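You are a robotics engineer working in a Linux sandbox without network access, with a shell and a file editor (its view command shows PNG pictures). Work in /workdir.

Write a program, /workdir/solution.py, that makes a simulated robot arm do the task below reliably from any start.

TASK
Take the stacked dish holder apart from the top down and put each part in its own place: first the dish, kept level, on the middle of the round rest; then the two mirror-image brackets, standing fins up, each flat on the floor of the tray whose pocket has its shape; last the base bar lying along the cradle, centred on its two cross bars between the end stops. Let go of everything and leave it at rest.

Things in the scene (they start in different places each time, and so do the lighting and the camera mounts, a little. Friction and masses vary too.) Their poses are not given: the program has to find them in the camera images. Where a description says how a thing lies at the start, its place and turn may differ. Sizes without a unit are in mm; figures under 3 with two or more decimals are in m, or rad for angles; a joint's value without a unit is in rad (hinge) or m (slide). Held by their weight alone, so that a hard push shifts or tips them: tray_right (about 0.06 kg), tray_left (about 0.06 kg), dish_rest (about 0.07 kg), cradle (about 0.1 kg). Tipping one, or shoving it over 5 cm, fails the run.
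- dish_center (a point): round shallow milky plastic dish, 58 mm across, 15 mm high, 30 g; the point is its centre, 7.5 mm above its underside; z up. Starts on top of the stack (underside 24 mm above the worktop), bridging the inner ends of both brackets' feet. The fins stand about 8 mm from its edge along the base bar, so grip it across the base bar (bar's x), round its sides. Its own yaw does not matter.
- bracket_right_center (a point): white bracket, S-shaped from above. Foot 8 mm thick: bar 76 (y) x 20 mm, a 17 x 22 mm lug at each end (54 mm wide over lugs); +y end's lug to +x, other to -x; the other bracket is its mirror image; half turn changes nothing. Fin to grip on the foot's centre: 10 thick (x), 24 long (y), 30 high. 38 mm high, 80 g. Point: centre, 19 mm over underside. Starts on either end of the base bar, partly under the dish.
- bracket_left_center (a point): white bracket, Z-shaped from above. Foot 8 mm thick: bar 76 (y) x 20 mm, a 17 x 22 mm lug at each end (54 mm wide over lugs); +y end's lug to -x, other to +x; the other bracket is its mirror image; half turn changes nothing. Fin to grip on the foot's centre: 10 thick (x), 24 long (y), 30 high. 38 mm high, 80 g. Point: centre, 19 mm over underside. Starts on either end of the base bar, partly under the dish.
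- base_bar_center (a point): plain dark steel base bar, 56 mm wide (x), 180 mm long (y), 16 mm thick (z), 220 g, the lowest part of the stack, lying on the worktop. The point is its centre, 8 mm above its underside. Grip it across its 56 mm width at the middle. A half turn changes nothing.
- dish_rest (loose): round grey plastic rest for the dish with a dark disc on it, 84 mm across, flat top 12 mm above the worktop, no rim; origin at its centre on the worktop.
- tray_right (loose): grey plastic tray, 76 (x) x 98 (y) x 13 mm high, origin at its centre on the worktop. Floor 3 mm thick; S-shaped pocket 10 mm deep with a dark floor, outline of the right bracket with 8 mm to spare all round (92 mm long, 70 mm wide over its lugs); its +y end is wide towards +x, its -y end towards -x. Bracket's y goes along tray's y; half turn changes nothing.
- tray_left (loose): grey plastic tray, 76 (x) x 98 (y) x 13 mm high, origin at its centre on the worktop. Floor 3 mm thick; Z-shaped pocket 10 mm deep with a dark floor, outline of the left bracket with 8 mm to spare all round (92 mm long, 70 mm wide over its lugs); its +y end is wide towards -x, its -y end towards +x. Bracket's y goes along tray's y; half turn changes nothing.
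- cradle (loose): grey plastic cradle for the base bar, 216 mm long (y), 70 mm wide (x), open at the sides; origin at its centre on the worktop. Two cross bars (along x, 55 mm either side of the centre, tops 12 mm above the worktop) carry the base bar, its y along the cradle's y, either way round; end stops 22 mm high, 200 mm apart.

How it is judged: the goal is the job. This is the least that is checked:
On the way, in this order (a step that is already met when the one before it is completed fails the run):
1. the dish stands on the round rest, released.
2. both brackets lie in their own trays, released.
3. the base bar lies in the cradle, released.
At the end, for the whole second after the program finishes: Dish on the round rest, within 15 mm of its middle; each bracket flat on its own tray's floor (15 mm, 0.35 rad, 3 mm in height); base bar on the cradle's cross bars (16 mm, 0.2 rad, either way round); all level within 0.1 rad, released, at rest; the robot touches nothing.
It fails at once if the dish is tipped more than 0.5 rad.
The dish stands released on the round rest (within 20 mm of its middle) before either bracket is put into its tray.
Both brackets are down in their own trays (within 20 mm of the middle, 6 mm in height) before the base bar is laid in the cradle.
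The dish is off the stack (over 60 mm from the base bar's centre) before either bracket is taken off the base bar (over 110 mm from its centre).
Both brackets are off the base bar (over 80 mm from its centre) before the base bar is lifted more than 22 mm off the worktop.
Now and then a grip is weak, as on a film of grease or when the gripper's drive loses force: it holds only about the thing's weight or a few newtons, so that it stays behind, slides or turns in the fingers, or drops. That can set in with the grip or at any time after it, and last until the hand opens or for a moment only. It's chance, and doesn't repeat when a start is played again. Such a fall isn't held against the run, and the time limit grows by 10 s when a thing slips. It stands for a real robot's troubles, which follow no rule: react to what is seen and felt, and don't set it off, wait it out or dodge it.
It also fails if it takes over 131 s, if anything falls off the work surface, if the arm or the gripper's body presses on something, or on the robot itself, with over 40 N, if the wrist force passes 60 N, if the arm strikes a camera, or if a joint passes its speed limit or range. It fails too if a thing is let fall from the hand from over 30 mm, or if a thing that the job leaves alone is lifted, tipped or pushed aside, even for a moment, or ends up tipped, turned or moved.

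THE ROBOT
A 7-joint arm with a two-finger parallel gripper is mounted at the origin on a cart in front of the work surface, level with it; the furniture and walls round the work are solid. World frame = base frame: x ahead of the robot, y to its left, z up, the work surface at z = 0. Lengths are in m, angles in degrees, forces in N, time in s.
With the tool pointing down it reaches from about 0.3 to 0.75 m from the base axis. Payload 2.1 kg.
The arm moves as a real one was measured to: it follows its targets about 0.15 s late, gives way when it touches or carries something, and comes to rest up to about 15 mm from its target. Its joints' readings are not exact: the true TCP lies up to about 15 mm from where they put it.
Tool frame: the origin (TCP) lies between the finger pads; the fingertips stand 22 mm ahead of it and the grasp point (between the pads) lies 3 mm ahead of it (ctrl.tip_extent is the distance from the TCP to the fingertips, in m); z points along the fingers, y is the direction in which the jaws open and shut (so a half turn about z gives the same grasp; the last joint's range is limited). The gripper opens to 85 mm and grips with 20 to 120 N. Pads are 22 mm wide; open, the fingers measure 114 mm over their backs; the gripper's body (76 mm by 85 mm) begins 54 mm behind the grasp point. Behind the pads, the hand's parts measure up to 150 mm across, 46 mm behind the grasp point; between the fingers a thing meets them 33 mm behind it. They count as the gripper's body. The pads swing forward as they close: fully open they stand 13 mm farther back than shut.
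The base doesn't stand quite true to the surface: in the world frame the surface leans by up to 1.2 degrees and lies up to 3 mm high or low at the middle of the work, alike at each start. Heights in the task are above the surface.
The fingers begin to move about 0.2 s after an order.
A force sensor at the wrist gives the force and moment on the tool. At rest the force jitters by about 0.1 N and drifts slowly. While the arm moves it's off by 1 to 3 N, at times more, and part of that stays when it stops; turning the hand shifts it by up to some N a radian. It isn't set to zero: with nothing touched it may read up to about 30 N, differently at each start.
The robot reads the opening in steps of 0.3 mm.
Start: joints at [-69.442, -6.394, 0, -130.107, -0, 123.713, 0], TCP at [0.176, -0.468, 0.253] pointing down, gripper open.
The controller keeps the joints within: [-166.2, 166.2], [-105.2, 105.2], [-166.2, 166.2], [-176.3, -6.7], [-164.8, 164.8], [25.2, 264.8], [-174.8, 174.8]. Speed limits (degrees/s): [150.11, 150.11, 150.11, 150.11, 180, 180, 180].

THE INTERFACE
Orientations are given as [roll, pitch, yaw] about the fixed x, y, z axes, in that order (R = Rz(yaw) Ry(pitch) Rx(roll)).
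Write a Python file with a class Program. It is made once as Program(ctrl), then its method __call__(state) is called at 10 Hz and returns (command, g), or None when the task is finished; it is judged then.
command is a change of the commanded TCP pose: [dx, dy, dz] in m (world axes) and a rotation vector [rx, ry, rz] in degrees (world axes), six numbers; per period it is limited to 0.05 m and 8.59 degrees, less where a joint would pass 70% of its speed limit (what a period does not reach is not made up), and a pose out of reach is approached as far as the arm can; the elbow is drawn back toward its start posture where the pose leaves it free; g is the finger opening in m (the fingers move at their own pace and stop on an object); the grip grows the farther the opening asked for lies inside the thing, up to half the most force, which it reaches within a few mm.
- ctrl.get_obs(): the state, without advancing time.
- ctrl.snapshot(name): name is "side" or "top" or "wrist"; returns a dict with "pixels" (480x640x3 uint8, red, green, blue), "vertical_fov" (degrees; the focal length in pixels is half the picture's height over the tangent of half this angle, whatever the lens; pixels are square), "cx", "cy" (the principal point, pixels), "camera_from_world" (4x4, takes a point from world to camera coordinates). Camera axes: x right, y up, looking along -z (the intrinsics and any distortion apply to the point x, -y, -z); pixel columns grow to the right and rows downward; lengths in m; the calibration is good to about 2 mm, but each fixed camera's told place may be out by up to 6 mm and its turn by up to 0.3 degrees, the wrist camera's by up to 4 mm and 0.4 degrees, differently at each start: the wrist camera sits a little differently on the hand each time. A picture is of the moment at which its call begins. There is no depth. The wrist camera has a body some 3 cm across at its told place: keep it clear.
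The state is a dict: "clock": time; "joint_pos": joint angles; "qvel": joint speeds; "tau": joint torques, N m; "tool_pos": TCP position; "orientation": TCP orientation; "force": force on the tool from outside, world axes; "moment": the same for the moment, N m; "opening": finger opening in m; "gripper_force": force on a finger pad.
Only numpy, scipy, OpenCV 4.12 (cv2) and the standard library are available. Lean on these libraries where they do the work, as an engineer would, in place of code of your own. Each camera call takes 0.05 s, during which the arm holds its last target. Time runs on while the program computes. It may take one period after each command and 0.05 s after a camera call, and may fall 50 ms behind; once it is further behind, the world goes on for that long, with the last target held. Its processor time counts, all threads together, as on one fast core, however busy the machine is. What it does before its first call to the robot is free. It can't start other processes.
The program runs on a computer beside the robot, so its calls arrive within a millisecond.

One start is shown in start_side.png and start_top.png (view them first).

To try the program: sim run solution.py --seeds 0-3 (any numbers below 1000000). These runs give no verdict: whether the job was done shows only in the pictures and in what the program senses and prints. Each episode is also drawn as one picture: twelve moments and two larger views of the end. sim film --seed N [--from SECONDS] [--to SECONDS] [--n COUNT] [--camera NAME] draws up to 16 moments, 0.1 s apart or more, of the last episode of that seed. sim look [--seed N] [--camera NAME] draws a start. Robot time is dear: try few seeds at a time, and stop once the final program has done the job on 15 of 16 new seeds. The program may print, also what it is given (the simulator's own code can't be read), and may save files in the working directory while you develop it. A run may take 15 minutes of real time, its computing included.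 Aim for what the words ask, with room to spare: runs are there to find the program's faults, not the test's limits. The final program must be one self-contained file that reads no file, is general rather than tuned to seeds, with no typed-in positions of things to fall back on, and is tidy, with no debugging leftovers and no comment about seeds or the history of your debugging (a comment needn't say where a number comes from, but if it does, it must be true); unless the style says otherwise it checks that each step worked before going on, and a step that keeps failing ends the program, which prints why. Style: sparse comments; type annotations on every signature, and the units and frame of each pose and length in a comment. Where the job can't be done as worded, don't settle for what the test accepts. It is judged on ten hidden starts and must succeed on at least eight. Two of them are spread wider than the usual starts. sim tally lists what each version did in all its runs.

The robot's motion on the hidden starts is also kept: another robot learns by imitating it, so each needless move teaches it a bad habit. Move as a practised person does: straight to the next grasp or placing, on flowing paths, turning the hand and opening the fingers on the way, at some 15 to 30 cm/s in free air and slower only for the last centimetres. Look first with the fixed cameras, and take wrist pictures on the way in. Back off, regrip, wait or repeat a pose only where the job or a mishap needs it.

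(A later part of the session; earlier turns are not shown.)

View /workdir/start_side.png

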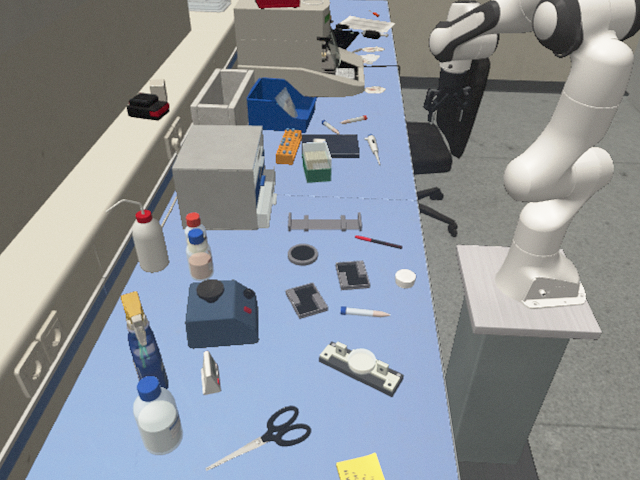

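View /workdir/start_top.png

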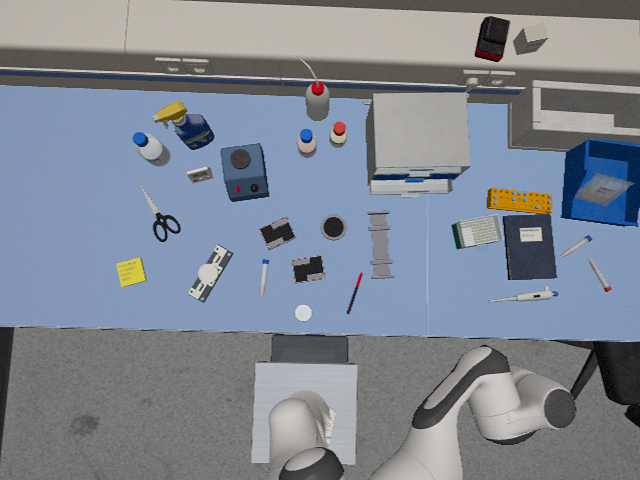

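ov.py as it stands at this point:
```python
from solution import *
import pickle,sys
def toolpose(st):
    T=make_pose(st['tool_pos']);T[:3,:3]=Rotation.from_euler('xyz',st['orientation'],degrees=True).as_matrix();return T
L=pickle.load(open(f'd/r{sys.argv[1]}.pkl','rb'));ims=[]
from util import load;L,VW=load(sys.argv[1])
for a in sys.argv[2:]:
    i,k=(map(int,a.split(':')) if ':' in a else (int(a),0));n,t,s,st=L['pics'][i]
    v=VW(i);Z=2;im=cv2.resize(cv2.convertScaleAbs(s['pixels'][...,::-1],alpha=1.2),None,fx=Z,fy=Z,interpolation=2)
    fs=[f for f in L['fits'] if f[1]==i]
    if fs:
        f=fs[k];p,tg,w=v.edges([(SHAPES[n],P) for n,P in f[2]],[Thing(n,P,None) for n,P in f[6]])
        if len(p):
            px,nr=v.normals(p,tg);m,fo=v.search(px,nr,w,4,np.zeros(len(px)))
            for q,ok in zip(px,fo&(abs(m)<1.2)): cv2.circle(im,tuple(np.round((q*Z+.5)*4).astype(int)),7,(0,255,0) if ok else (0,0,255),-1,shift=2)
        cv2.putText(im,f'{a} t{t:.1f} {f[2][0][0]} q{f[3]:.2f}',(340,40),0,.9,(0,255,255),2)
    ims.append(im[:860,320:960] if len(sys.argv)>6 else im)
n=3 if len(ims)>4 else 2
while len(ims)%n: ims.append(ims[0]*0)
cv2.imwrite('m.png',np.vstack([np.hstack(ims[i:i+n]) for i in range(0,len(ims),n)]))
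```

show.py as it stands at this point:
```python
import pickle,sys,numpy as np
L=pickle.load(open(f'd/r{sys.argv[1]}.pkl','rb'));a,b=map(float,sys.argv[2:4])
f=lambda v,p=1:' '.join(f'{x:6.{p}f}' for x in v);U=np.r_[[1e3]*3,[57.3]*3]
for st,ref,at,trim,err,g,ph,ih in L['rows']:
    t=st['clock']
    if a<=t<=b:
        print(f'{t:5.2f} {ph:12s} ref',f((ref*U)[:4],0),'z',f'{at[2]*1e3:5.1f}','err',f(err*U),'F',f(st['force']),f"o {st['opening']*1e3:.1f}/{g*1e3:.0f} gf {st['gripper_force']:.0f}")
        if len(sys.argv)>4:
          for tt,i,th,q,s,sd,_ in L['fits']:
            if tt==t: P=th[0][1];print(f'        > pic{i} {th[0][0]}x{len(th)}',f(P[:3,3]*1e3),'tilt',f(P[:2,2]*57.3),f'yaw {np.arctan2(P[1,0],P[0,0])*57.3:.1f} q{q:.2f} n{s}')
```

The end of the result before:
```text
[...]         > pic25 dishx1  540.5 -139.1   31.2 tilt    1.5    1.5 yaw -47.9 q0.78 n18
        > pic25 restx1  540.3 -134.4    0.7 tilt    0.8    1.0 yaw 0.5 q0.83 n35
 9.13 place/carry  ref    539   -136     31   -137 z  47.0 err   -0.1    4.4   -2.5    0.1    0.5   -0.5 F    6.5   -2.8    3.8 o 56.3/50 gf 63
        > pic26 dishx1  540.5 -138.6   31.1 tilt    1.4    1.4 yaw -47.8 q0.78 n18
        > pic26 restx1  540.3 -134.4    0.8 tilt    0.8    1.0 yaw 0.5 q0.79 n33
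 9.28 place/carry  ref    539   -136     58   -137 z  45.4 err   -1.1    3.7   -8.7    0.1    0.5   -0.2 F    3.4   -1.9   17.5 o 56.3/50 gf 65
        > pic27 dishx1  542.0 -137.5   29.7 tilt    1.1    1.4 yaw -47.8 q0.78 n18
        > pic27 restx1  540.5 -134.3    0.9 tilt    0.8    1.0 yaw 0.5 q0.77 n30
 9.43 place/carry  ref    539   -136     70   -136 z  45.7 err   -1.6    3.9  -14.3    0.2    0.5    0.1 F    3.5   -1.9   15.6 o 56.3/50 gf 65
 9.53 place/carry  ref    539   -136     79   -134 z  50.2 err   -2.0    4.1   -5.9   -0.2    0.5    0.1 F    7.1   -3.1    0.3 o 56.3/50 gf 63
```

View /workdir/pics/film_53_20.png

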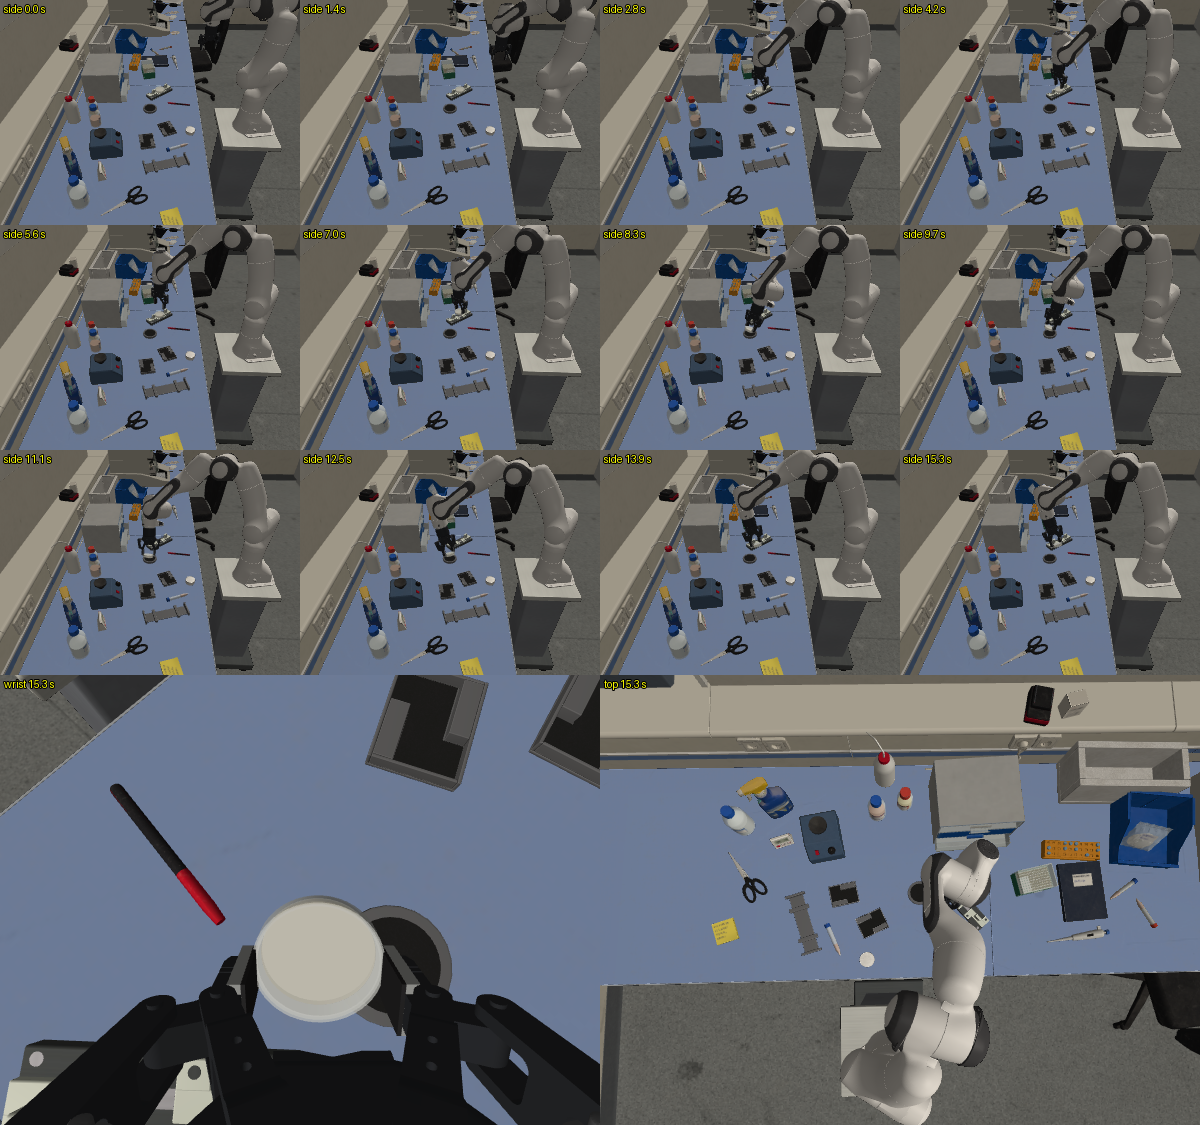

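```bash
cd /workdir && python3 ov.py 20 13:0 13:4 14 8:1; python3 - <<'P'
import pickle,numpy as np,glob
for s in range(0,21):
    try: L=pickle.load(open(f'd/r{s}.pkl','rb'))
    except Exception as e: continue
    ph={r[0]['clock']:r[6] for r in L['rows']}
    out={}
    seen=set()
    for f in L['fits']:
        n=f[2][0][0]
        if 'carry' in ph.get(f[0],'') and n in('dish','bar','left bracket','right bracket') and (f[1],n) not in seen:
            seen.add((f[1],n)); out.setdefault(n,[]).append(f'{f[3]:.2f}/{f[4]}')
    print(s,{k[:5]:' '.join(v[:5]) for k,v in out.items()})
P
```

View /workdir/m.png

```text
0 {'dish': '0.52/0.3469387755102041 1.00/0.6122448979591837 1.00/0.6122448979591837 1.00/0.6122448979591837 1.00/0.6122448979591837', 'left ': '0.85/0.37777777777777777 0.85/0.37777777777777777 0.88/0.3888888888888889 0.85/0.37777777777777777', 'right': '0.86/0.4 0.88/0.4111111111111111 0.88/0.4111111111111111', 'bar': '1.00/0.44776119402985076 0.97/0.43283582089552236 1.00/0.44776119402985076 0.98/0.44029850746268656'}
1 {'dish': '0.80/0.4897959183673469 1.00/0.6122448979591837 1.00/0.6122448979591837 1.00/0.6122448979591837', 'right': '0.88/0.4222222222222222 0.91/0.43333333333333335 0.93/0.4444444444444444 0.88/0.4111111111111111', 'left ': '0.88/0.4111111111111111 0.86/0.4 0.88/0.4111111111111111', 'bar': '1.00/0.4925373134328358 1.00/0.5 0.86/0.417910447761194 0.96/0.47761194029850745'}
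2 {'dish': '0.57/17 1.00/30 1.00/30 1.00/30 1.00/30', 'right': '1.00/42 0.98/41 0.98/41 0.98/41 0.98/41', 'left ': '0.84/37 0.73/32 0.98/43 1.00/44 1.00/44', 'bar': '1.00/64 0.89/57 0.86/54 0.97/61 0.98/63'}
3 {'dish': '0.80/0.4897959183673469 0.90/0.5510204081632653 0.93/0.5714285714285714 1.00/0.6122448979591837', 'right': '0.98/0.45555555555555555 0.98/0.45555555555555555 0.98/0.45555555555555555 1.00/0.4666666666666667', 'left ': '1.00/0.4666666666666667 1.00/0.4666666666666667 0.98/0.45555555555555555 1.00/0.4666666666666667 1.00/0.4666666666666667', 'bar': '1.00/0.44776119402985076 1.00/0.44776119402985076 1.00/0.44776119402985076 1.00/0.44776119402985076'}
4 {'dish': '0.70/19 0.89/24 0.93/25 1.00/27 1.00/27', 'right': '1.00/42 1.00/42 1.00/42 1.00/42 1.00/42', 'left ': '1.00/42 1.00/42 1.00/42 1.00/42 1.00/42', 'bar': '1.00/60 0.88/53 0.97/58 0.92/55 0.98/60'}
5 {'dish': '0.90/0.5306122448979592 1.00/0.5918367346938775 1.00/0.5918367346938775 1.00/0.5918367346938775', 'left ': '1.00/0.4666666666666667 0.98/0.45555555555555555 0.98/0.45555555555555555 1.00/0.4666666666666667', 'right': '1.00/0.4666666666666667 1.00/0.4666666666666667 1.00/0.4666666666666667 1.00/0.4666666666666667', 'bar': '1.00/0.44776119402985076 1.00/0.44776119402985076 0.98/0.44029850746268656 1.00/0.44776119402985076'}
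6 {'dish': '0.82/28 1.00/34 1.00/34 1.00/34 1.00/33', 'right': '0.76/32 0.62/26 1.00/44 1.00/44 1.00/44', 'left ': '1.00/42 1.00/42 1.00/42 1.00/42 1.00/42', 'bar': '1.00/63 0.97/61 1.00/64 0.98/63 1.00/64'}
7 {'dish': '0.55/17 0.87/26 1.00/30 1.00/31 1.00/31', 'right': '1.00/42 1.00/42 1.00/42 1.00/42 1.00/42', 'left ': '0.95/40 1.00/42 1.00/42 1.00/42 1.00/42', 'bar': '1.00/63 0.79/50 0.98/60 0.98/61 1.00/61'}
8 {'dish': '0.58/18 1.00/31 1.00/31 1.00/31 1.00/31', 'left ': '1.00/42 0.83/35 0.91/39 1.00/42 1.00/43', 'right': '1.00/43 1.00/43 1.00/43 1.00/43 1.00/43', 'bar': '1.00/60 0.93/56 0.98/59 0.97/58 0.90/54'}
9 {'dish': '0.62/18 1.00/29 1.00/29 1.00/29 1.00/29', 'left ': '1.00/44 1.00/44 1.00/44 1.00/44 1.00/44', 'right': '1.00/44 1.00/44 1.00/44 1.00/44 1.00/44', 'bar': '1.00/64 1.00/64 0.95/61 0.98/63 0.97/62'}
13 {'dish': '0.84/26 1.00/31 1.00/31 1.00/31 1.00/31', 'right': '1.00/42 0.98/42 1.00/42 1.00/42 1.00/42', 'left ': '1.00/42 1.00/42 1.00/42 0.98/42 0.98/42', 'bar': '1.00/64 1.00/64 0.98/63 1.00/63 0.95/60'}
17 {'dish': '0.94/33 0.93/28 1.00/31 1.00/30 1.00/30', 'left ': '1.00/42 0.98/41 1.00/42 1.00/42 0.98/42', 'right': '1.00/43 0.88/37 0.79/33 0.86/36 0.93/39', 'bar': '1.00/62 0.95/59 0.90/56 1.00/62 1.00/62'}
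18 {'dish': '0.94/30 1.00/32 1.00/31 1.00/31 1.00/32', 'right': '1.00/44 0.98/43 0.91/40 0.93/41 0.93/41', 'left ': '1.00/44 0.93/41 0.93/41 0.95/42 0.91/40', 'bar': '1.00/65 0.92/59 0.97/62 1.00/64 0.95/61'}
19 {'dish': '0.56/19 1.00/34 1.00/34 1.00/34 1.00/34', 'left ': '1.00/42 1.00/42 1.00/42 0.91/42 0.02/1'}
20 {'dish': '0.09/3 0.69/22 0.82/18 0.77/17 0.78/18'}
```

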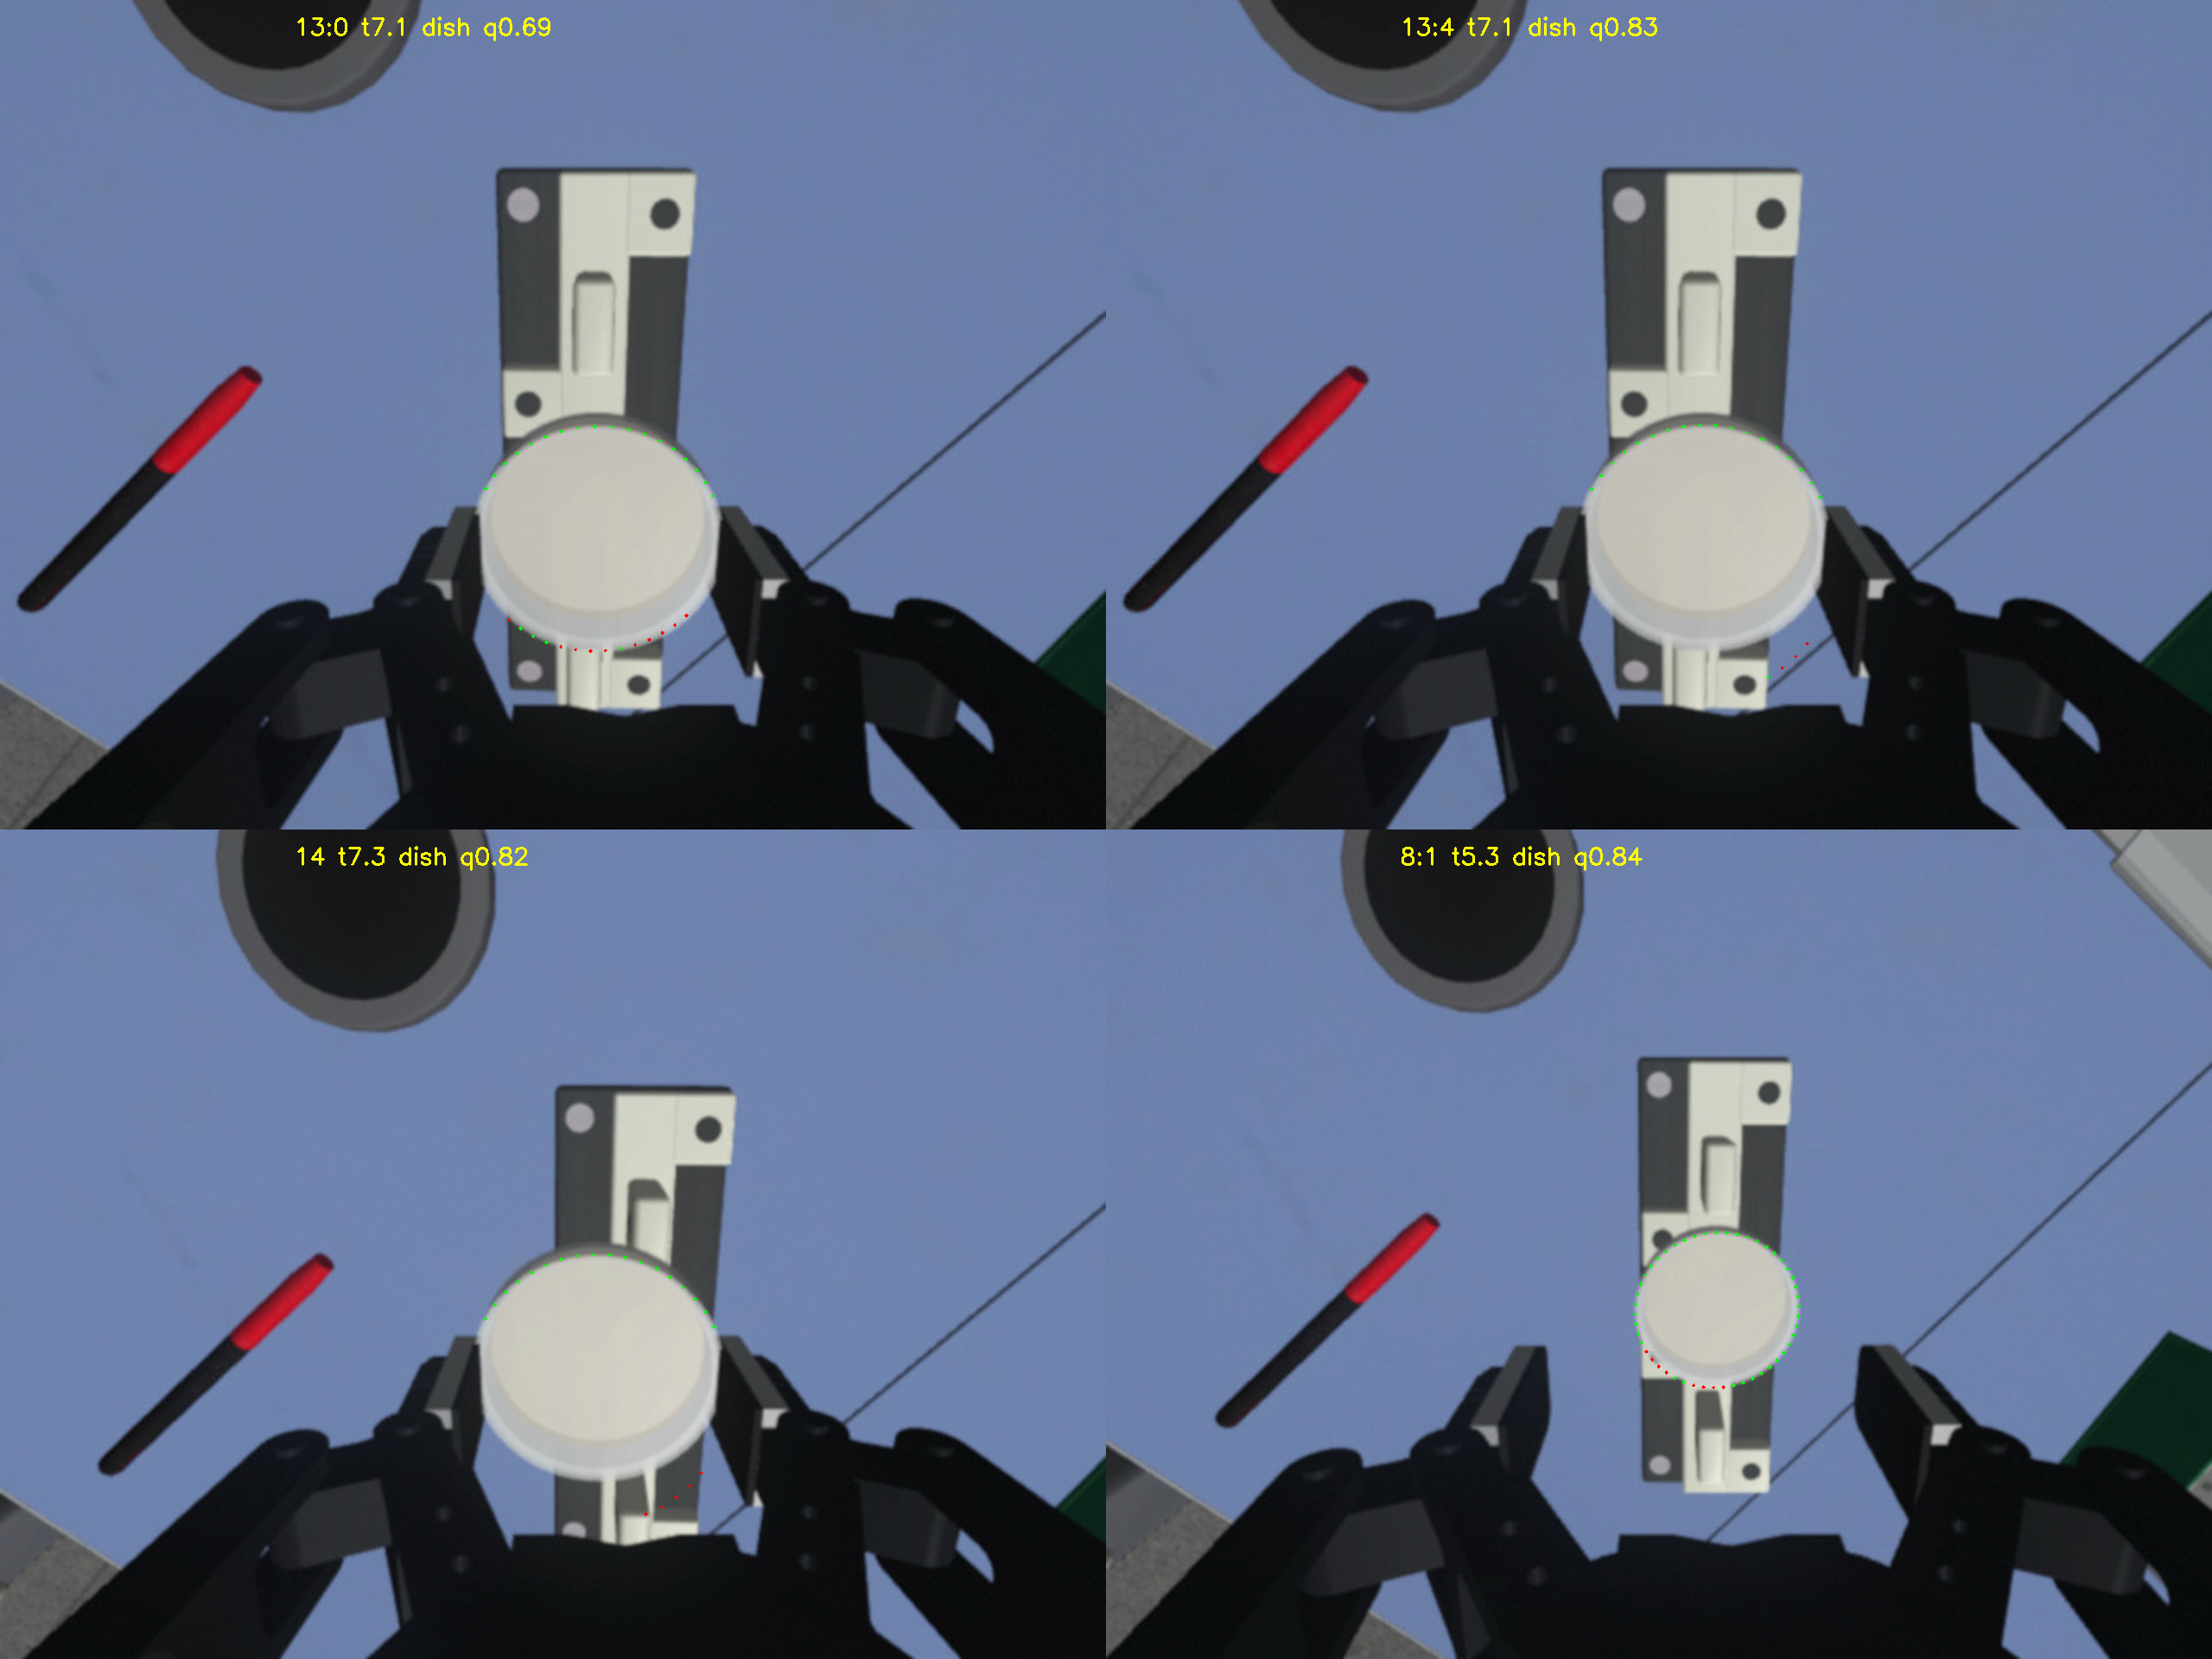

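```bash
cd /workdir && python3 show.py 17 19.4 28.1 f | cut -c1-150; python3 show.py 18 11.8 13.2 f | cut -c1-150
```

```text
19.45 place/carry  ref    453    110    109     61 z  97.4 err    0.2   -1.4    0.9    0.3    0.4    0.3 F    4.7    1.2   -2.0 o 8.5/2 gf 59
19.55 place/carry  ref    463     89    109     66 z 106.0 err    0.5    1.5    0.5    0.0    0.4    0.3 F    5.6   -0.2   -2.3 o 8.5/2 gf 59
19.65 place/carry  ref    472     67    109     72 z 109.4 err    0.7    2.7   -0.2   -0.0    0.3    0.3 F    6.8    0.5   -3.3 o 8.5/2 gf 59
19.75 place/carry  ref    482     46    109     77 z 110.9 err    0.5    1.7   -1.7   -0.0    0.2    0.4 F    5.5    0.2   -2.3 o 12.9/2 gf 0
19.85 place/carry  ref    491     24    109     83 z 111.2 err    0.3   -0.3   -1.9    0.0    0.2    0.4 F    6.2   -0.3   -3.3 o 12.9/2 gf 0
19.95 find_again/brake ref    497     11    109     86 z 110.2 err    0.4   -1.0   -1.0   -0.0    0.2    0.2 F    4.8    0.1   -4.4 o 2.4/34 gf 0
20.05 find_again/brake ref    499      6    109     87 z 109.1 err    0.5   -0.7    0.1    0.0    0.2    0.0 F    5.9   -0.6   -2.7 o 2.0/34 gf 0
20.15 find_again/glide ref    497     11    115     87 z 108.4 err    0.8   -1.0    0.9    0.3    0.2   -0.1 F    7.5   -1.9   -2.8 o 2.0/34 gf 0
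20.25 find_again/glide ref    493     21    122     87 z 108.2 err    0.2   -0.4    1.1    0.3    0.1   -0.1 F    7.9   -1.5   -1.3 o 15.3/34 gf 0
20.35 find_again/glide ref    486     36    123     87 z 110.8 err    0.2   -0.3   -0.1    0.3    0.1   -0.0 F    6.6   -1.3   -3.0 o 30.2/34 gf 0
20.45 find_again/glide ref    477     55    123     87 z 117.1 err   -1.0    1.0   -0.3   -0.1    0.0   -0.1 F    7.3   -1.3   -1.5 o 33.9/34 gf 0
20.55 find_again/glide ref    471     70    123     87 z 121.6 err   -1.2    0.7    0.4   -0.2   -0.1   -0.1 F    7.3   -2.0   -0.8 o 33.9/34 gf 0
20.65 find_again/glide ref    467     79    123     87 z 122.6 err    0.0   -0.5    0.5   -0.2   -0.2   -0.3 F    6.2   -0.1   -1.9 o 33.9/34 gf 0
20.75 find_again/glide ref    465     83    123     87 z 123.0 err    0.5   -0.4    0.1   -0.1   -0.2   -0.4 F    6.4   -0.2   -2.3 o 33.9/34 gf 0
20.85 find_again   ref    465     83    123     87 z 123.4 err    0.8   -0.5   -0.3   -0.1   -0.2   -0.3 F    5.4   -0.0   -1.8 o 33.9/34 gf 0
20.95 find_again   ref    465     83    123     87 z 123.5 err    0.7    0.1   -0.4   -0.0   -0.2   -0.3 F    5.9    0.4   -2.0 o 33.9/34 gf 0
21.05 pick         ref    460     85    123     86 z 123.2 err    0.4    0.8   -0.1   -0.0   -0.2   -0.3 F    6.3    0.0   -2.1 o 33.9/34 gf 0
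        > pic47 right bracketx1  458.1   80.0   64.8 tilt   -4.7   -7.9 yaw 158.9 q0.19 n14
        > pic47 right bracketx1  459.3   78.7   71.4 tilt   -9.1  -13.1 yaw 156.9 q0.25 n18
        > pic47 right bracketx1  439.3   93.6   10.2 tilt  -15.9    8.5 yaw 168.1 q1.00 n84
        > pic47 right bracketx1  439.3   93.6   10.3 tilt  -16.1    8.6 yaw 168.1 q1.00 n84
        > pic47 right bracketx1  380.1  -26.5    7.2 tilt    4.3   -7.2 yaw 116.0 q0.09 n9
        > pic47 right bracketx1  378.0  -23.6    7.0 tilt    6.2  -12.5 yaw 112.4 q0.11 n10
        > pic47 right bracketx1  381.0  -16.8    6.9 tilt   14.7  -10.9 yaw 139.8 q0.09 n9
        > pic47 right bracketx1  378.8  -15.9    7.9 tilt   14.9  -16.6 yaw 139.7 q0.09 n9
        > pic47 right bracketx1  369.8   -2.9    2.5 tilt    6.3    2.0 yaw 23.0 q0.11 n11
        > pic47 right bracketx1  370.5   -2.7    3.9 tilt    6.9    1.7 yaw 22.5 q0.14 n14
21.25 pick         ref    451     89    119     84 z 123.2 err   -0.4    1.1   -0.1   -0.2   -0.3   -0.6 F    6.5   -0.6   -2.0 o 33.9/34 gf 0
        > pic48 right bracketx1  439.3   93.6   10.3 tilt  -16.1    8.6 yaw 168.1 q1.00 n84
21.40 pick         ref    439     95    104     80 z 122.1 err   -3.6    2.7    0.6   -0.5   -0.5   -1.3 F    6.7   -1.0   -1.7 o 33.9/34 gf 0
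        > pic49 right bracketx1  439.3   94.0   10.3 tilt  -16.1    8.6 yaw 168.1 q1.00 n82
21.55 pick         ref    431     99     89     78 z 119.0 err   -2.4    2.8    0.9   -0.1    0.5   -0.5 F    6.7    0.1   -2.3 o 33.9/34 gf 0
        > pic50 right bracketx1  439.3   95.2   10.5 tilt  -16.1    8.6 yaw 168.1 q1.00 n81
21.70 pick         ref    428    102     72     77 z 113.1 err   -2.4    4.0   -6.4   -0.9    0.2   -1.6 F    4.8    0.3   -2.9 o 33.9/34 gf 0
        > pic51 right bracketx1  439.1   96.6   10.4 tilt  -16.1    8.5 yaw 168.1 q1.00 n79
21.85 pick         ref    428    103     72     77 z 106.3 err   -5.6    8.3  -15.2   -1.4    0.0   -2.1 F    4.9   -0.2   -2.4 o 33.9/34 gf 0
        > pic52 right bracketx1  438.6   97.5   10.3 tilt  -16.2    8.5 yaw 168.0 q1.00 n75
22.00 pick         ref    427    103     72     77 z  92.4 err   -6.9   10.6  -17.3   -1.4    0.3   -1.5 F    5.7   -0.0   -3.1 o 33.9/34 gf 0
        > pic53 right bracketx1  438.2   98.0   10.1 tilt  -16.3    8.5 yaw 168.1 q1.00 n75
22.15 pick         ref    427    104     72     77 z  78.9 err   -2.8    6.8   -6.6   -1.3   -0.5   -2.0 F    6.6    0.4   -3.2 o 33.9/34 gf 0
        > pic54 right bracketx1  438.1   98.4   10.0 tilt  -16.4    8.4 yaw 168.0 q0.97 n78
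22.30 pick         ref    427    104     72     77 z  78.7 err   -4.0    5.1   -6.6   -1.4   -1.0   -1.9 F    6.0   -0.3   -1.9 o 33.9/34 gf 0
        > pic55 right bracketx1  438.1   98.4    9.8 tilt  -16.4    8.4 yaw 168.0 q0.97 n78
22.45 pick         ref    427    104     72     77 z  79.6 err   -6.0    4.2   -7.7   -1.2   -0.9   -1.6 F    6.2   -0.4   -1.9 o 33.9/34 gf 0
        > pic56 right bracketx1  438.1   98.4    9.6 tilt  -16.4    8.3 yaw 168.0 q0.98 n84
22.60 pick         ref    427    104     71     77 z  78.8 err   -6.2    3.5   -7.0   -0.9   -0.7   -1.4 F    6.5   -0.3   -1.8 o 33.9/34 gf 0
        > pic57 right bracketx1  438.2   98.4    9.6 tilt  -16.5    8.3 yaw 168.0 q0.97 n84
22.75 pick         ref    427    104     71     77 z  77.3 err   -5.0    2.9   -5.7   -0.8   -0.5   -1.4 F    6.3   -0.3   -2.1 o 33.9/34 gf 0
        > pic58 right bracketx1  438.2   98.4    9.4 tilt  -16.5    8.2 yaw 168.0 q0.96 n78
22.90 pick         ref    427    104     58     77 z  76.7 err   -4.3    2.2   -5.2   -0.7   -0.3   -1.2 F    5.9   -0.3   -2.0 o 33.9/34 gf 0
        > pic59 right bracketx1  438.2   98.5    9.4 tilt  -16.5    8.2 yaw 168.0 q0.96 n79
23.05 pick         ref    427    104     50     77 z  76.1 err   -4.1    1.7   -4.7   -0.7   -0.3   -1.0 F    6.8   -0.3   -1.4 o 33.9/34 gf 0
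        > pic60 right bracketx1  438.1   98.5    9.3 tilt  -16.5    8.2 yaw 168.0 q0.96 n79
23.20 pick         ref    427    104     47     77 z  67.9 err   -3.5    1.4   -7.2   -0.5   -0.4   -0.7 F    6.4   -0.3   -0.6 o 33.9/34 gf 0
        > pic61 right bracketx1  438.0   98.5    9.3 tilt  -16.5    8.2 yaw 168.0 q0.96 n77
23.35 pick         ref    427    104     47     77 z  55.0 err   -3.4    1.6   -3.4   -0.5   -0.3   -0.8 F    5.7   -0.2   -2.7 o 33.9/2 gf 0
23.45 pick         ref    427    104     47     77 z  50.3 err   -3.6    1.3   -1.5   -0.5   -0.3   -0.9 F    6.5   -0.2   -2.1 o 33.9/2 gf 0
23.55 pick         ref    427    104     47     77 z  48.6 err   -3.3    1.3   -1.4   -0.5   -0.2   -0.8 F    5.8   -0.3   -2.5 o 33.9/2 gf 0
23.65 pick         ref    427    104     47     77 z  48.5 err   -3.0    1.1   -1.3   -0.4   -0.1   -0.7 F    6.7   -0.1   -1.9 o 20.7/2 gf 0
23.75 place/carry  ref    427    104     53     77 z  48.6 err   -3.0    1.1   -1.4   -0.3   -0.1   -0.6 F    6.0   -0.9    0.1 o 8.5/2 gf 60
23.85 place/carry  ref    427    104     65     77 z  48.9 err   -3.2    1.1   -1.7   -0.3   -0.1   -0.6 F    6.1   -0.5   -2.5 o 8.5/2 gf 60
23.95 place/carry  ref    429     99     82     78 z  51.5 err   -4.0    0.8   -2.8   -0.1   -0.1   -0.5 F    5.8   -0.3   -4.4 o 8.5/2 gf 60
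24.05 place/carry  ref    440     82    101     81 z  60.3 err   -5.2    1.8   -4.1    0.0   -0.1   -0.3 F    6.7   -0.2   -3.7 o 8.5/2 gf 60
        > pic62 right bracketx1  443.1   97.3   21.9 tilt  -16.8    8.1 yaw 167.7 q0.88 n37
24.20 place/carry  ref    450     65    107     84 z  81.8 err   -4.8    4.3   -3.8    0.1    0.3    0.3 F    7.0   -1.5   -3.3 o 8.5/2 gf 60
24.30 place/carry  ref    462     44    109     88 z  93.4 err    1.0   -1.2   -2.0    0.9    0.3    0.7 F    5.6   -0.3   -4.0 o 8.5/2 gf 60
24.40 place/carry  ref    477     20    109     92 z 101.6 err    4.6   -6.7    0.7    1.1   -0.0    0.8 F    6.2   -0.1   -1.9 o 8.5/2 gf 60
24.50 place/carry  ref    491     -4    109     97 z 105.1 err    8.9  -11.7    2.8    1.7   -0.2    1.0 F    6.4   -1.2   -3.2 o 8.5/2 gf 60
24.60 place/carry  ref    505    -28    109    101 z 107.2 err   13.2  -18.8    2.2    2.7    0.2    1.6 F    4.9   -0.7   -1.0 o 8.5/2 gf 60
24.70 place/carry  ref    526    -59    104    108 z 108.7 err   16.8  -28.5    0.7    3.9    0.8    2.5 F    6.5   -0.3   -2.8 o 8.5/2 gf 60
        > pic63 right bracketx1  471.1   38.9   69.1 tilt  -11.8    5.5 yaw 180.0 q0.79 n33
        > pic63 right trayx1  546.9  -90.6    4.2 tilt    0.1    0.2 yaw 25.1 q1.00 n68
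24.85 place/carry  ref    540    -80     88    113 z 109.0 err   23.2  -42.9    0.5    6.1    2.2    3.5 F    7.3   -1.3   -1.4 o 8.5/2 gf 60
        > pic64 right bracketx1  484.7   17.2   69.0 tilt   -9.7    5.4 yaw -176.0 q0.86 n36
        > pic64 right trayx1  546.0  -91.4    4.6 tilt    0.1    0.2 yaw 25.0 q1.00 n81
25.00 place/carry  ref    546    -92     72    115 z 106.5 err   34.0  -58.8   -1.6    9.5    3.4    4.4 F    7.2   -0.5   -3.4 o 8.5/2 gf 60
        > pic65 right bracketx1  493.6    1.5   66.2 tilt   -7.8    5.3 yaw -172.5 q0.93 n39
        > pic65 right trayx1  545.4  -92.1    5.0 tilt    0.1    0.2 yaw 25.0 q1.00 n89
25.15 place/carry  ref    546    -92     67    115 z 103.4 err   38.1  -64.3  -12.5   10.9    3.9    4.6 F    6.8    0.5   -1.8 o 8.5/2 gf 60
        > pic66 right bracketx1  502.8  -15.6   62.8 tilt   -5.9    4.9 yaw -168.9 q0.93 n39
        > pic66 right trayx1  544.8  -92.7    5.1 tilt    0.1    0.2 yaw 25.0 q1.00 n98
25.30 place/carry  ref    545    -93     67    115 z  97.8 err   32.7  -55.5  -23.5    9.7    3.8    4.1 F    7.5   -1.6   -1.7 o 8.5/2 gf 60
        > pic67 right bracketx1  515.0  -37.1   57.1 tilt   -4.3    4.2 yaw -165.4 q0.95 n40
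        > pic67 right trayx1  544.1  -93.5    4.9 tilt    0.1    0.2 yaw 25.0 q1.00 n81
25.45 place/carry  ref    544    -94     66    116 z  88.5 err   20.7  -32.9  -21.1    6.1    3.2    2.3 F    6.6   -0.2   -1.6 o 8.5/2 gf 60
        > pic68 right bracketx1  526.4  -61.7   47.6 tilt   -2.3    3.5 yaw -161.6 q0.95 n40
        > pic68 right trayx1  543.2  -94.2    4.8 tilt    0.1    0.3 yaw 24.9 q1.00 n79
25.60 place/carry  ref    544    -94     66    116 z  77.8 err    7.6   -6.1  -11.3    2.0    2.4   -0.2 F    7.7   -1.8   -1.9 o 8.5/2 gf 60
        > pic69 right bracketx1  537.0  -88.7   36.8 tilt    0.3    2.7 yaw -157.3 q0.98 n41
        > pic69 right trayx1  542.3  -94.9    4.7 tilt    0.1    0.3 yaw 24.9 q1.00 n67
25.75 place/carry  ref    543    -95     66    116 z  66.5 err   -3.3   12.0   -0.0   -1.1    1.4   -2.2 F    6.7   -1.7   -2.9 o 8.5/2 gf 60
25.85 place/carry  ref    543    -95     80    116 z  61.0 err   -9.0   14.4    5.4   -2.1    0.9   -2.3 F    4.1   -1.4    5.7 o 8.5/2 gf 61
        > pic70 right bracketx1  550.4 -109.1   20.0 tilt    2.4    1.1 yaw -152.9 q0.98 n41
        > pic70 right trayx1  541.4  -95.3    5.1 tilt    0.1    0.3 yaw 24.8 q1.00 n40
26.00 place/carry  ref    543    -95     94    116 z  63.0 err   -9.5    8.3    3.4   -2.3    0.3   -2.1 F    6.3   -0.0   -3.3 o 8.5/2 gf 60
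26.10 place/carry  ref    542    -95     88    115 z  68.6 err   -8.9    5.7    4.5   -2.5    0.2   -2.0 F    7.7   -0.6   -4.8 o 8.5/2 gf 60
26.20 place/carry  ref    542    -95     72    115 z  81.5 err   -8.3    5.2    2.0   -2.4    0.1   -2.1 F    7.3   -0.1   -2.8 o 8.5/2 gf 60
        > pic71 right bracketx1  549.2  -99.9   40.4 tilt    2.2    0.3 yaw -152.6 q1.00 n42
26.35 place/carry  ref    542    -96     67    115 z  87.1 err   -6.9    4.2    2.8   -2.3    0.1   -1.8 F    6.9   -0.8   -1.8 o 8.5/2 gf 60
        > pic72 right bracketx1  547.3  -99.4   46.0 tilt    1.9    0.3 yaw -152.9 q1.00 n42
        > pic72 right trayx1  541.3  -95.9    4.9 tilt    0.1    0.3 yaw 24.8 q1.00 n64
26.50 place/carry  ref    542    -95     67    115 z  73.3 err   -2.9    3.7    1.4   -2.0    0.2   -1.8 F    5.8    0.5   -3.7 o 8.5/2 gf 60
        > pic73 right bracketx1  543.1  -99.1   32.1 tilt    2.0    0.4 yaw -153.3 q0.98 n41
        > pic73 right trayx1  541.6  -95.3    4.9 tilt    0.1    0.3 yaw 24.9 q1.00 n61
26.65 place/carry  ref    542    -95     57    116 z  67.3 err   -2.2    3.5    0.6   -1.8    0.2   -1.5 F    6.7   -0.2   -3.0 o 8.5/2 gf 60
        > pic74 right bracketx1  542.5  -99.2   26.2 tilt    1.6    0.5 yaw -153.5 q1.00 n42
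        > pic74 right trayx1  541.6  -95.1    4.9 tilt    0.1    0.3 yaw 25.0 q1.00 n59
26.80 place/carry  ref    542    -95     51    116 z  67.6 err   -3.1    3.6   -0.7   -1.6    0.3   -1.3 F    7.2   -0.3   -2.3 o 8.5/2 gf 60
        > pic75 right bracketx1  543.7  -99.3   26.4 tilt    1.4    0.5 yaw -153.6 q1.00 n42
        > pic75 right trayx1  541.5  -95.0    4.9 tilt    0.1    0.3 yaw 25.0 q1.00 n60
26.95 place/carry  ref    542    -95     49    116 z  61.2 err   -2.2    3.0   -2.9   -1.4    0.3   -1.2 F    6.4    0.2   -2.3 o 8.5/2 gf 60
27.05 place/carry  ref    542    -95     47    116 z  53.6 err   -1.8    2.6    0.2   -1.3    0.2   -1.2 F    6.3   -0.1   -3.5 o 8.5/2 gf 60
27.15 place        ref    542    -95     50    116 z  51.1 err   -2.6    2.6   -0.5   -1.3    0.3   -1.0 F    6.3   -0.3    0.1 o 8.5/22 gf 60
27.25 place        ref    542    -95     50    116 z  51.2 err   -3.0    3.1   -2.4   -1.3    0.3   -1.0 F    6.4    0.3    0.2 o 8.5/22 gf 60
27.35 place        ref    542    -95     50    116 z  51.4 err   -3.1    3.1   -3.2   -1.3    0.3   -1.0 F    6.1   -0.4   -1.4 o 8.5/22 gf 60
27.45 pick         ref    542    -95     56    116 z  51.4 err   -3.1    3.1   -1.2   -1.3    0.2   -1.0 F    6.6   -0.4   -1.9 o 21.0/22 gf 0
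27.55 pick         ref    542    -95     68    116 z  51.3 err   -3.2    3.0   -1.2   -1.3    0.2   -1.0 F    6.5   -0.1   -2.0 o 22.0/22 gf 0
27.65 pick         ref    542    -95     85    116 z  52.8 err   -3.4    3.0   -1.2   -1.3    0.2   -0.9 F    7.0    0.1   -3.2 o 22.0/22 gf 0
27.75 pick         ref    541    -90    101    115 z  59.9 err   -3.6    2.8   -0.8   -1.2    0.1   -0.9 F    6.4   -0.9   -3.2 o 22.0/22 gf 0
27.85 pick         ref    538    -81    112    112 z  73.2 err   -3.9    2.4   -0.8   -1.2    0.0   -0.9 F    6.9   -0.0   -2.5 o 22.0/22 gf 0
27.95 pick         ref    532    -57    122    107 z  89.6 err   -4.2    1.4   -0.5   -1.0   -0.1   -0.8 F    8.4   -1.1   -1.8 o 22.0/74 gf 0
        > pic76 right trayx1  541.5  -95.6    4.7 tilt    0.1    0.3 yaw 25.0 q1.00 n67
        > pic76 right bracketx1  545.0  -99.3    8.9 tilt   -1.6    0.7 yaw -154.7 q0.97 n70
28.10 pick         ref    526    -36    122    102 z 108.5 err   -3.3    2.3    0.7   -1.0   -0.4   -0.7 F    6.6   -1.5   -1.7 o 22.0/74 gf 0
11.87 place/carry  ref    539    -38     39    -65 z  46.2 err    0.3   -0.2   -2.0   -0.4    0.2   -0.0 F   -3.3   -4.7    2.1 o 9.5/2 gf 15
11.97 place/carry  ref    539    -38     37    -65 z  45.5 err    0.2   -0.2   -3.1   -0.4    0.2   -0.0 F   -3.3   -4.7    2.1 o 9.5/2 gf 15
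12.07 place/carry  ref    539    -38     36    -65 z  43.8 err    0.2   -0.0   -3.2   -0.4    0.3    0.0 F   -2.9   -4.9    2.0 o 9.8/2 gf 15
12.17 place/carry  ref    539    -38     34    -65 z  41.6 err    0.3   -0.3   -2.8   -0.3    0.2    0.0 F   -2.8   -4.9    1.6 o 9.8/2 gf 15
12.27 place/carry  ref    539    -38     32    -65 z  39.5 err    0.4   -0.5   -2.5   -0.2    0.2    0.0 F   -3.2   -5.0    1.8 o 9.8/2 gf 15
12.37 place/carry  ref    539    -38     30    -65 z  37.6 err    0.4   -0.4   -2.4   -0.2    0.2    0.1 F   -3.1   -4.9    1.5 o 9.8/2 gf 15
12.47 place        ref    539    -38     36    -65 z  36.8 err    0.1   -0.3   -3.5   -0.2    0.2    0.1 F   -4.4   -4.4    5.8 o 9.8/22 gf 14
12.57 place        ref    539    -38     36    -65 z  36.8 err    0.1   -0.3   -5.2   -0.1    0.2    0.1 F   -3.8   -4.7    5.8 o 9.8/22 gf 14
12.67 place        ref    539    -38     36    -65 z  37.3 err   -0.2   -0.4   -5.7   -0.1    0.2    0.1 F   -2.7   -4.4   -0.5 o 9.8/22 gf 11
12.77 pick         ref    539    -38     42    -65 z  37.3 err   -0.1   -0.7   -1.5   -0.0    0.1    0.1 F   -3.1   -4.7    0.0 o 21.7/22 gf 0
12.87 pick         ref    539    -38     54    -65 z  37.2 err   -0.1   -0.6   -1.4    0.0    0.1    0.1 F   -2.6   -5.0    0.3 o 22.0/22 gf 0
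12.97 pick         ref    539    -38     71    -65 z  38.8 err   -0.5   -0.6   -1.5   -0.0    0.1    0.2 F   -3.3   -4.8   -0.2 o 22.0/22 gf 0
13.07 pick         ref    537    -43     88    -66 z  46.1 err   -1.1   -0.5   -1.2   -0.1    0.1    0.2 F   -2.4   -4.9   -0.8 o 22.0/22 gf 0
13.17 pick         ref    534    -54    104    -68 z  59.6 err   -1.7    0.0   -1.5   -0.1    0.1    0.2 F   -3.0   -5.3   -0.7 o 22.0/22 gf 0
```

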